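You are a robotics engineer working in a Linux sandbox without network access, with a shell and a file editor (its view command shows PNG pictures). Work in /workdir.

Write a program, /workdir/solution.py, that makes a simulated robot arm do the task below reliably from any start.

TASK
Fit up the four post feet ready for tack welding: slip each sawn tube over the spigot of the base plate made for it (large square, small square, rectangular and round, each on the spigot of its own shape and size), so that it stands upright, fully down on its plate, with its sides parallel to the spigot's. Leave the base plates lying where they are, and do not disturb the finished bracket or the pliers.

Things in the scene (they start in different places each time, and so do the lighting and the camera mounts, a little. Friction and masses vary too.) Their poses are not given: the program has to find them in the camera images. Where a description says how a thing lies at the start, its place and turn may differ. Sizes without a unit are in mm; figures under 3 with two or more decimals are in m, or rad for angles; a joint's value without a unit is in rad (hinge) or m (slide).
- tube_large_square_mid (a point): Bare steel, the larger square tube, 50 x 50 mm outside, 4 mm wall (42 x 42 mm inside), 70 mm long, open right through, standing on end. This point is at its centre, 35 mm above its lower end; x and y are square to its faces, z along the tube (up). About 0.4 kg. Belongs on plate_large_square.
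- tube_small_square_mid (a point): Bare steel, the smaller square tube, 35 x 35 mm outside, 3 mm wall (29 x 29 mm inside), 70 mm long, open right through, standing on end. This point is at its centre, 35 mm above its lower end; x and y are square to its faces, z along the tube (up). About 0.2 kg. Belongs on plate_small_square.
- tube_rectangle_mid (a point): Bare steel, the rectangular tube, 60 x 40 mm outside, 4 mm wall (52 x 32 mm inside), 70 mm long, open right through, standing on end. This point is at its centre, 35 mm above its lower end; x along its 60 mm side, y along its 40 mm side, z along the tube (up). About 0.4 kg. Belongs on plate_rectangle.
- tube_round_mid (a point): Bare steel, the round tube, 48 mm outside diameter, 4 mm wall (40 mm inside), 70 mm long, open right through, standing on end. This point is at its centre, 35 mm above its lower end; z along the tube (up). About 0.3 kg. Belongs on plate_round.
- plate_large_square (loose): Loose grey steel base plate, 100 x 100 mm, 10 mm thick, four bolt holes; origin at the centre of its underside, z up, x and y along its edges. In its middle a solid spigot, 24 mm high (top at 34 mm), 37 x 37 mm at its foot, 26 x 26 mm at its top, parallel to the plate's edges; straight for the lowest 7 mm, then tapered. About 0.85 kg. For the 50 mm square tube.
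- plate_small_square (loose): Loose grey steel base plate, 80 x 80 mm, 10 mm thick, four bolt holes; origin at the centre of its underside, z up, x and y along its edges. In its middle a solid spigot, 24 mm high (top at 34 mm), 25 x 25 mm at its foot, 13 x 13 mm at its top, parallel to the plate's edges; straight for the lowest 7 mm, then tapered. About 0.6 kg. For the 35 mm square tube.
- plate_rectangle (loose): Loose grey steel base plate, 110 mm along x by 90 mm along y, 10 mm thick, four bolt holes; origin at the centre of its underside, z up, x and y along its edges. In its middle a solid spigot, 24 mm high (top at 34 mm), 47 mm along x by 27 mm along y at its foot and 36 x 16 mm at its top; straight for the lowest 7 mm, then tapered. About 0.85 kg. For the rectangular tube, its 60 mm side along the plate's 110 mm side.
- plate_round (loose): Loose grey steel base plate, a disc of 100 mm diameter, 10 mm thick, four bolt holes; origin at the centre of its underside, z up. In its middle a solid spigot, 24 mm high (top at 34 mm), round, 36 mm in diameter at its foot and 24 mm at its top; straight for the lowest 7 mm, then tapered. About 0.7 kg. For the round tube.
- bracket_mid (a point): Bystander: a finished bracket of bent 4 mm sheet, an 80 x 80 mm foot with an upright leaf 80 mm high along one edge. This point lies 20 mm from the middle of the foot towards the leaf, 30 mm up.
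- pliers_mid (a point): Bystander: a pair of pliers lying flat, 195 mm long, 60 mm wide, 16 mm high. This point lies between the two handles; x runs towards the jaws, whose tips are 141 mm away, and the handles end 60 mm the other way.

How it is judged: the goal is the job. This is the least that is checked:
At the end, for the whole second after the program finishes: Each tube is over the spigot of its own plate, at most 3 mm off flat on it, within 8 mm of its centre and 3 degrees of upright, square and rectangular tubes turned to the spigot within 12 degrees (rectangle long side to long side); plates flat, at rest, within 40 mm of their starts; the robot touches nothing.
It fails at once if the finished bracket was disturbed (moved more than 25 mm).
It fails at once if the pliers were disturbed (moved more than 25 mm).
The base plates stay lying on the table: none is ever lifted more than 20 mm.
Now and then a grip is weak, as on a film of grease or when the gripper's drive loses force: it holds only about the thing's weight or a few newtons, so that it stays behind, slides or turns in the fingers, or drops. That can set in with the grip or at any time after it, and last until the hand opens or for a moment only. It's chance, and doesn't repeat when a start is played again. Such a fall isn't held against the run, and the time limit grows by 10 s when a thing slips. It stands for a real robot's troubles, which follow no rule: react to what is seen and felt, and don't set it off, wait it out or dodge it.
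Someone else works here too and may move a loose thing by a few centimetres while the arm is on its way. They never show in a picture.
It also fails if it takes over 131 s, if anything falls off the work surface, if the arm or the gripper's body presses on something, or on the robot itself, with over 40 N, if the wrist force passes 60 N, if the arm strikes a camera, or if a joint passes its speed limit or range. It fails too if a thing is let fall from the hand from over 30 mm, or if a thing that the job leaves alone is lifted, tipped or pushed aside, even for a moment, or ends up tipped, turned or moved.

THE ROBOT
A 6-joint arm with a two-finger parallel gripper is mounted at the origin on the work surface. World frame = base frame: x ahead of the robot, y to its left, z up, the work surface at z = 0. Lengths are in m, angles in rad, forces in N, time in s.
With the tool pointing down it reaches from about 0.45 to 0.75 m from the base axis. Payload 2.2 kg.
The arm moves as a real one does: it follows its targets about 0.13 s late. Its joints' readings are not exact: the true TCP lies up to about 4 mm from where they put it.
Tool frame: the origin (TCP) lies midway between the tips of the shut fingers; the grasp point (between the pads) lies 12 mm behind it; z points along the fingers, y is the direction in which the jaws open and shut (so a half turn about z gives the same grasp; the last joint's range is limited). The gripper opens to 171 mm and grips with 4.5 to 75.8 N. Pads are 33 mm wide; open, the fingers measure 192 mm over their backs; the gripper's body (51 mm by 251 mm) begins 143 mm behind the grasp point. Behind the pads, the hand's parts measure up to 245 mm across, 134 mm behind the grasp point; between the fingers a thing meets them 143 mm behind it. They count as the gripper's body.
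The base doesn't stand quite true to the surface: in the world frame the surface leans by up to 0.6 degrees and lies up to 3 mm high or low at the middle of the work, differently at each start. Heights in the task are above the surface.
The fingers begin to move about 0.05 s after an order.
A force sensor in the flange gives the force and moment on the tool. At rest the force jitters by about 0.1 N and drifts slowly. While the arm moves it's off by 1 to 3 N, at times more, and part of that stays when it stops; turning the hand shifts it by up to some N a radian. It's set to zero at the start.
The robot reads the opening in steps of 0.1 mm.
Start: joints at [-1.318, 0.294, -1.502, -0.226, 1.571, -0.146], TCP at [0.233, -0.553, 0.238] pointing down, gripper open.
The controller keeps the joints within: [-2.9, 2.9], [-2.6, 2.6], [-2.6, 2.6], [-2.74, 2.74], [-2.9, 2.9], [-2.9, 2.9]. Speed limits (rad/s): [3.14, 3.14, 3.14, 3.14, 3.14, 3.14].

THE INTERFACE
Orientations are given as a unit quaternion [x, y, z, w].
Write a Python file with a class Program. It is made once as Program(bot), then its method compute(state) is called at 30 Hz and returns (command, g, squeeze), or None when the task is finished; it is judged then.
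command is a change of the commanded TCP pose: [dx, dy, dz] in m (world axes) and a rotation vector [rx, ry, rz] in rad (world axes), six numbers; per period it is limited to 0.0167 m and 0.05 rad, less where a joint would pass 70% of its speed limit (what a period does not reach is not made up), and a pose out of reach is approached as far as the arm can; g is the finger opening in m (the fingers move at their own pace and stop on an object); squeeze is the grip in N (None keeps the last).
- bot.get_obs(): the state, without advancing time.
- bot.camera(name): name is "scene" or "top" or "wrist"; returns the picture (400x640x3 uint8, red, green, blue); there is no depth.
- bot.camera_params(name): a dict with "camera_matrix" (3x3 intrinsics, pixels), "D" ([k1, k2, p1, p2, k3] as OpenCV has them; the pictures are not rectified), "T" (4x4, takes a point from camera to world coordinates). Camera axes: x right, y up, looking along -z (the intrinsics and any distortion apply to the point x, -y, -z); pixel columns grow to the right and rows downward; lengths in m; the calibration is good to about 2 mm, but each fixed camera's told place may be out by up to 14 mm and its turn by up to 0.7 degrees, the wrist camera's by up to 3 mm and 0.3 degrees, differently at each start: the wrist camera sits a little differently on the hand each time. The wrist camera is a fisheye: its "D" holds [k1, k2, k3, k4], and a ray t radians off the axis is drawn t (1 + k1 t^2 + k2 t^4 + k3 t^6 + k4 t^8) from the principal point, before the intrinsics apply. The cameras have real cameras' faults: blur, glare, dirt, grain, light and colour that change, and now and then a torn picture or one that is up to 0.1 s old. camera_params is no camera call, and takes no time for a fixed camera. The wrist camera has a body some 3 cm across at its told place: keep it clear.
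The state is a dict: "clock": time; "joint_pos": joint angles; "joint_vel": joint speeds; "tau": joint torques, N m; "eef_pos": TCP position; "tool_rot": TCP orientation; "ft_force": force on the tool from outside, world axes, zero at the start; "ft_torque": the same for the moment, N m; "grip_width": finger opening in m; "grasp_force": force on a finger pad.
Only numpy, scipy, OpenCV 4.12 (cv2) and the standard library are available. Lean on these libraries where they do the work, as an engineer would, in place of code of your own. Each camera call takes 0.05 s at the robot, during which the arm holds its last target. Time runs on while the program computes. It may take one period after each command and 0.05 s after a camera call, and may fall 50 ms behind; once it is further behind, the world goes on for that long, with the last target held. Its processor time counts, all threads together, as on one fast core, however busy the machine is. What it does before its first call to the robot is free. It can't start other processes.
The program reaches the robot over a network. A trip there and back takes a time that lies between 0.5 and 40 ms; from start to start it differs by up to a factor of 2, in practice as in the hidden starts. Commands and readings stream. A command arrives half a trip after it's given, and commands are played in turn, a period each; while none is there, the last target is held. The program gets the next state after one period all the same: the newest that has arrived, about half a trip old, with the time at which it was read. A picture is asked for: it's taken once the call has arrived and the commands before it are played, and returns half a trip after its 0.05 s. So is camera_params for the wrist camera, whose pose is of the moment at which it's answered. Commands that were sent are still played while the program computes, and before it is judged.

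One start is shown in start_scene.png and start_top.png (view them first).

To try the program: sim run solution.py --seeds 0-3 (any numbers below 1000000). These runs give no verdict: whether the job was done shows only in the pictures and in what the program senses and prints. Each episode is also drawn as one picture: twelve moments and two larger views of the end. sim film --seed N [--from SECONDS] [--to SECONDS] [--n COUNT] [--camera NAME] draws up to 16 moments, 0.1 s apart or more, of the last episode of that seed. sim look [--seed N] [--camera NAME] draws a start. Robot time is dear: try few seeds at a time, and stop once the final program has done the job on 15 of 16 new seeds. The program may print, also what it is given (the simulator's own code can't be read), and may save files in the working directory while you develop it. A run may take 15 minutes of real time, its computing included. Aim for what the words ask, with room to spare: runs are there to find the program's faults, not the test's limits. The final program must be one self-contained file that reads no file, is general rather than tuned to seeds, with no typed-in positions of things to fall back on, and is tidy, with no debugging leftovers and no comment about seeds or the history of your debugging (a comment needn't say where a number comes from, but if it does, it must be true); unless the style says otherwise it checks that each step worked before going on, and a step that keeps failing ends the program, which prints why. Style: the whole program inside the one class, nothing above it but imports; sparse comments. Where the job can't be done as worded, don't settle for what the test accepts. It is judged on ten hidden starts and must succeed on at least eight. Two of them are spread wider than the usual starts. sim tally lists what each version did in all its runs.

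View /workdir/start_scene.png

View /workdir/start_top.png

```bash
cd /workdir; ls -la; sim --help; sim run --help; sim look --help; sim film --help; nproc; python3 -c "import cv2,scipy,numpy;print(cv2.__version__,scipy.__version__,numpy.__version__)"
```

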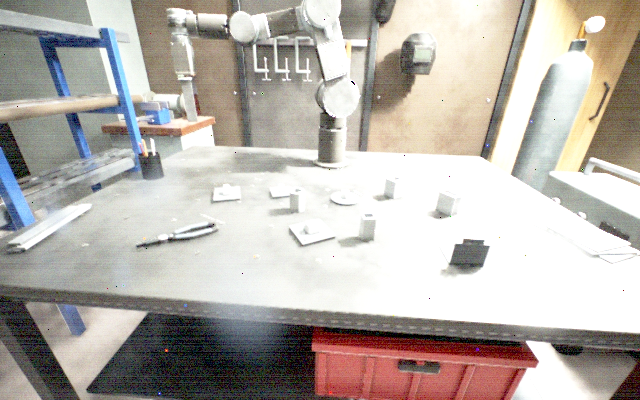

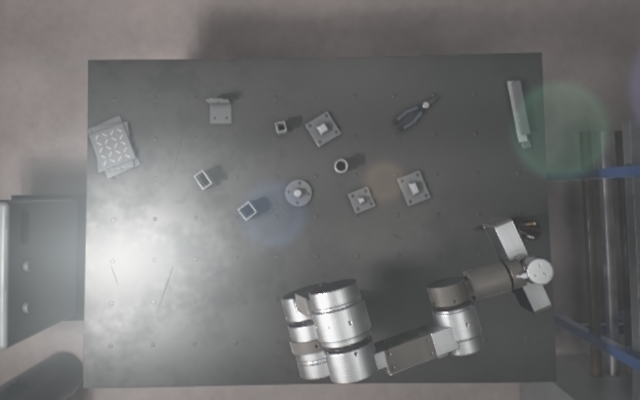

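```text
total 640
drwxr-xr-x  3 agent agent   4096 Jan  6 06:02 .
drwxr-xr-x 23 root  root    4096 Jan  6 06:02 ..
drwxr-xr-x  2 agent agent   4096 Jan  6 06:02 pics
-rw-r--r--  1 agent agent 428264 Jan  1  1970 start_scene.png
-rw-r--r--  1 agent agent 212243 Jan  1  1970 start_top.png
usage: sim [-h] {run,look,film,tally} ...

positional arguments:
  {run,look,film,tally}

options:
  -h, --help            show this help message and exit
usage: sim run [-h] [--seeds SEEDS] [--film] program

positional arguments:
  program

options:
  -h, --help     show this help message and exit
  --seeds SEEDS
  --film
usage: sim look [-h] [--seed SEED] [--camera CAMERA]

options:
  -h, --help       show this help message and exit
  --seed SEED
  --camera CAMERA
usage: sim film [-h] [--seed SEED] [--from START] [--to STOP] [--n N]
                [--camera CAMERA]

options:
  -h, --help       show this help message and exit
  --seed SEED
  --from START
  --to STOP
  --n N
  --camera CAMERA
4
4.12.0 1.16.1 2.3.5
```

```bash
cd /workdir; for s in 1 2 3 4 5 6; do sim look --seed $s --camera top; done; sim look --seed 1 --camera wrist; sim look --seed 1; ls pics; sim tally
```

```text
picture: /workdir/pics/look_1.png
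picture: /workdir/pics/look_2.png
picture: /workdir/pics/look_3.png
picture: /workdir/pics/look_4.png
picture: /workdir/pics/look_5.png
picture: /workdir/pics/look_6.png
picture: /workdir/pics/look_7.png
picture: /workdir/pics/look_8.png
look_1.png
look_2.png
look_3.png
look_4.png
look_5.png
look_6.png
look_7.png
look_8.png
no runs yet
```

```bash
cd /workdir; python3 -c "
import cv2,numpy as np
im=[cv2.imread(f'pics/look_{i}.png') for i in range(1,9)]
print([i.shape for i in im])
cv2.imwrite('m.png',np.vstack([np.hstack(im[i:i+2]) for i in (0,2,4)]))"
```

View /workdir/m.png

View /workdir/pics/look_7.png

```text
[(400, 640, 3), (400, 640, 3), (400, 640, 3), (400, 640, 3), (400, 640, 3), (400, 640, 3), (400, 640, 3), (400, 640, 3)]
```

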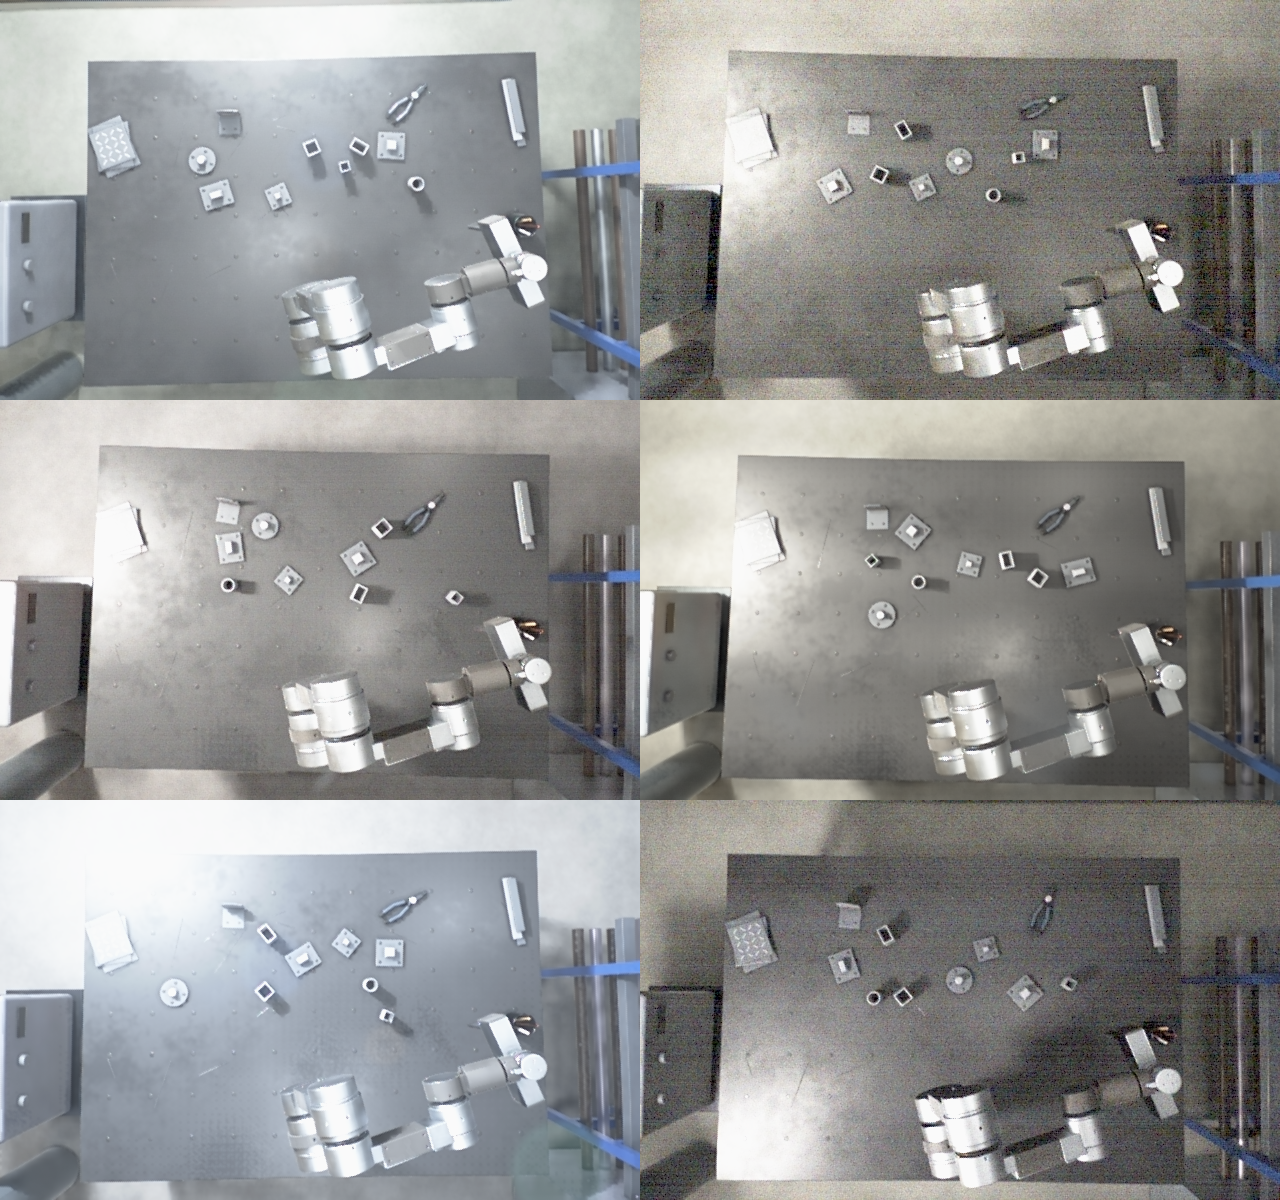

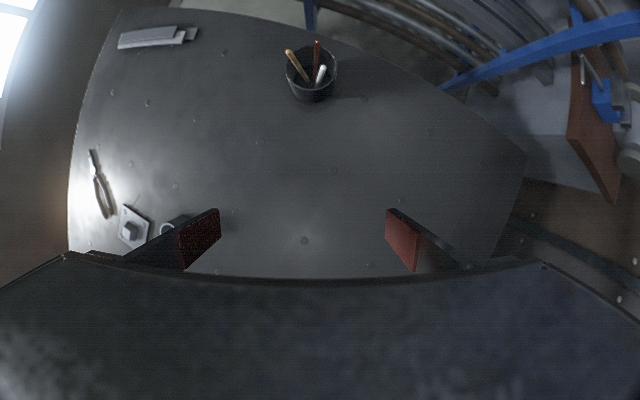

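```bash
cd /workdir; mkdir -p data; cat > probe0.py <<'E'
import numpy as np
from scipy.spatial.transform import Rotation as R
class Program:
    def __init__(s,bot):
        np.set_printoptions(precision=4,suppress=True)
        o=bot.get_obs();print(o)
        for c in ('top','scene','wrist'): print(c,bot.camera_params(c))
        T=np.eye(4);T[:3,:3]=R.from_quat(o['tool_rot']).as_matrix();T[:3,3]=o['eef_pos']
        print(T);print(np.linalg.inv(T)@bot.camera_params('wrist')['T'])
    def compute(s,st): return None
E
sim run probe0.py --seeds 0
```

```text
seed 0: ran (1.37 s)
  peaks (forces smoothed over 0.04 s; joint_speed as a share of its limit): {'wrist_N': 0.3, 'joint_speed': 0.0}
  printed:
    {'clock': 0.0, 'joint_pos': array([-1.3184,  0.3021, -1.5123, -0.2202,  1.5709, -0.1464]), 'joint_vel': array([-0.0026,  0.0044, -0.0079,  0.0035, -0.0037, -0.0001]), 'tau': array([ -0.1649, -43.2049,  27.7023,  -6.351 ,  -0.0477,   0.0016]), 'eef_pos': array([ 0.2314, -0.5468,  0.2277]), 'tool_rot': array([ 0.8331, -0.553 , -0.0087, -0.0079]), 'ft_force': array([0., 0., 0.]), 'ft_torque': array([-0.0001, -0.0012,  0.0007]), 'grasp_force': 0.0, 'grip_width': 0.17135999999999998}
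    top {'camera_matrix': array([[492.4,   0. , 318.6],
           [  0. , 492.4, 160.5],
           [  0. ,   0. ,   1. ]]), 'D': array([ 0.16, -0.22,  0.  ,  0.  ,  0.  ]), 'T': array([[-0.013 ,  0.9983, -0.0569,  0.4466],
           [-0.9999, -0.0133, -0.0046, -0.03  ],
           [-0.0054,  0.0568,  0.9984,  1.8622],
           [ 0.    ,  0.    ,  0.    ,  1.    ]])}
    scene {'camera_matrix': array([[273.2963,   0.    , 319.5   ],
           [  0.    , 273.2963, 199.5   ],
           [  0.    ,   0.    ,   1.    ]]), 'D': array([-0.0058,  0.0002,  0.    ,  0.    ,  0.    ]), 'T': array([[-0.0783, -0.4479,  0.8907,  1.3062],
           [ 0.9968, -0.0511,  0.0619,  0.0442],
           [ 0.0177,  0.8926,  0.4504,  0.4472],
           [ 0.    ,  0.    ,  0.    ,  1.    ]])}
    wrist {'camera_matrix': array([[247.14 ,   0.   , 317.42 ],
           [  0.   , 247.244, 201.988],
           [  0.   ,   0.   ,   1.   ]]), 'D': array([-0.0218,  0.0016, -0.0009, -0.0003]), 'T': array([[-0.9217,  0.3801,  0.078 ,  0.2457],
           [-0.388 , -0.9011, -0.1937, -0.6189],
           [-0.0034, -0.2088,  0.9779,  0.4637],
           [ 0.    ,  0.    ,  0.    ,  1.    ]])}
    [[ 0.3883 -0.9215 -0.0057  0.2314]
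     [-0.9213 -0.3883  0.0227 -0.5468]
     [-0.0231 -0.0036 -0.9997  0.2277]
     [ 0.      0.      0.      1.    ]]
    [[-0.0003  0.9825  0.1862  0.0665]
     [ 1.      0.0004 -0.0001  0.014 ]
     [-0.0002  0.1862 -0.9825 -0.2376]
     [ 0.      0.      0.      1.    ]]
1 run
```

```bash
cd /workdir; cat > probe1.py <<'E'
import numpy as np, pickle, time, os
from scipy.spatial.transform import Rotation as R
class Program:
    def __init__(s,bot):
        s.bot=bot; s.st=bot.get_obs(); s.p=np.array(s.st['eef_pos']); s.r=R.from_quat(s.st['tool_rot']); s.g=0.171
        s.log=[]; s.pics=[]; s.gen=s.run()
    def compute(s,st):
        s.st=st; s.log.append(dict(st,cp=s.p.copy(),cr=s.r.as_quat()))
        return next(s.gen,None)
    def down(s,yaw): return R.from_euler('xz',[np.pi,yaw])
    def move(s,p,r,v=0.35):
        p0,r0=s.p.copy(),s.r; rv=(r*r0.inv()).as_rotvec()
        n=int(30*max(1.6*np.linalg.norm(p-p0)/v,1.6*np.linalg.norm(rv)/1.2,0.4))
        for i in range(1,n+1):
            u=0.5-0.5*np.cos(np.pi*i/n); pn=p0+u*(p-p0); rn=R.from_rotvec(u*rv)*r0
            c=np.r_[pn-s.p,(rn*s.r.inv()).as_rotvec()]; s.p,s.r=pn,rn
            yield c,s.g,40
        for i in range(12): yield np.zeros(6),s.g,40
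    def snap(s,c,n=1):
        s.pics.append(dict(cam=c,ims=[s.bot.camera(c) for i in range(n)],par=s.bot.camera_params(c),st=s.st))
    def run(s):
        s.snap('top',4); s.snap('scene',2)
        for i in range(10): yield np.zeros(6),s.g,40
        for a,r,z in [(-.65,.47,.2),(-.22,.47,.2),(.22,.47,.2),(.65,.47,.2),(.5,.56,.115),(.1,.56,.115),(-.3,.56,.115)]:
            if z<.15: s.g=0.08
            yield from s.move(np.array([r*np.cos(a),r*np.sin(a),z]),s.down(a)); s.snap('wrist',3)
        pickle.dump((s.log,s.pics),open(f'data/p1_{time.time_ns()}.pk','wb'))
E
time sim run probe1.py --seeds 0-5; ls data pics
```

```text
seed 0: ran (13.77 s)
  peaks (forces smoothed over 0.04 s; joint_speed as a share of its limit): {'wrist_N': 2.65, 'joint_speed': 0.34}
seed 1: ran (13.36 s)
  peaks (forces smoothed over 0.04 s; joint_speed as a share of its limit): {'wrist_N': 2.65, 'joint_speed': 0.34}
seed 2: ran (13.19 s)
  peaks (forces smoothed over 0.04 s; joint_speed as a share of its limit): {'wrist_N': 2.67, 'joint_speed': 0.34}; upsets: ['tube_large_square was moved 19 mm at 7.7 s']
seed 3: ran (13.86 s)
  peaks (forces smoothed over 0.04 s; joint_speed as a share of its limit): {'wrist_N': 2.64, 'joint_speed': 0.34}; upsets: ['tube_large_square was moved 25 mm at 11.2 s']
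seed 4: ran (13.27 s)
  peaks (forces smoothed over 0.04 s; joint_speed as a share of its limit): {'wrist_N': 2.67, 'joint_speed': 0.34}
seed 5: ran (13.44 s)
  peaks (forces smoothed over 0.04 s; joint_speed as a share of its limit): {'wrist_N': 2.69, 'joint_speed': 0.34}
seed 0 drawn, picture: /workdir/pics/film_7_0.png
seed 1 drawn, picture: /workdir/pics/film_7_1.png
seed 2 drawn, picture: /workdir/pics/film_7_2.png
seed 3 drawn, picture: /workdir/pics/film_7_3.png
seed 4 drawn, picture: /workdir/pics/film_7_4.png
seed 5 drawn, picture: /workdir/pics/film_7_5.png
6 run
data:
p1_1799216385017797985.pk
p1_1799216385056100112.pk
p1_1799216385559118162.pk
p1_1799216386102634180.pk
p1_1799216427423296717.pk
p1_1799216429871317461.pk

pics:
film_7_0.png
film_7_1.png
film_7_2.png
film_7_3.png
film_7_4.png
film_7_5.png
look_1.png
look_2.png
look_3.png
look_4.png
look_5.png
look_6.png
look_7.png
look_8.png

real	1m50.826s
user	0m0.076s
sys	0m0.023s
```

```bash
cd /workdir; cat > v.py <<'E'
import pickle,glob,cv2,numpy as np
F=sorted(glob.glob('data/p1_*'))
D=[pickle.load(open(f,'rb'))[1] for f in F]
for name,idx in (('a',(3,4,7)),):
  for k in (0,1):
    cv2.imwrite(f'm{k}.png',np.vstack([np.hstack([d[i]['ims'][0][:300,:,::-1] for i in idx]) for d in D[3*k:3*k+3]]))
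E
python3 v.py
```

View /workdir/m0.png

View /workdir/m1.png

View /workdir/pics/film_7_0.png

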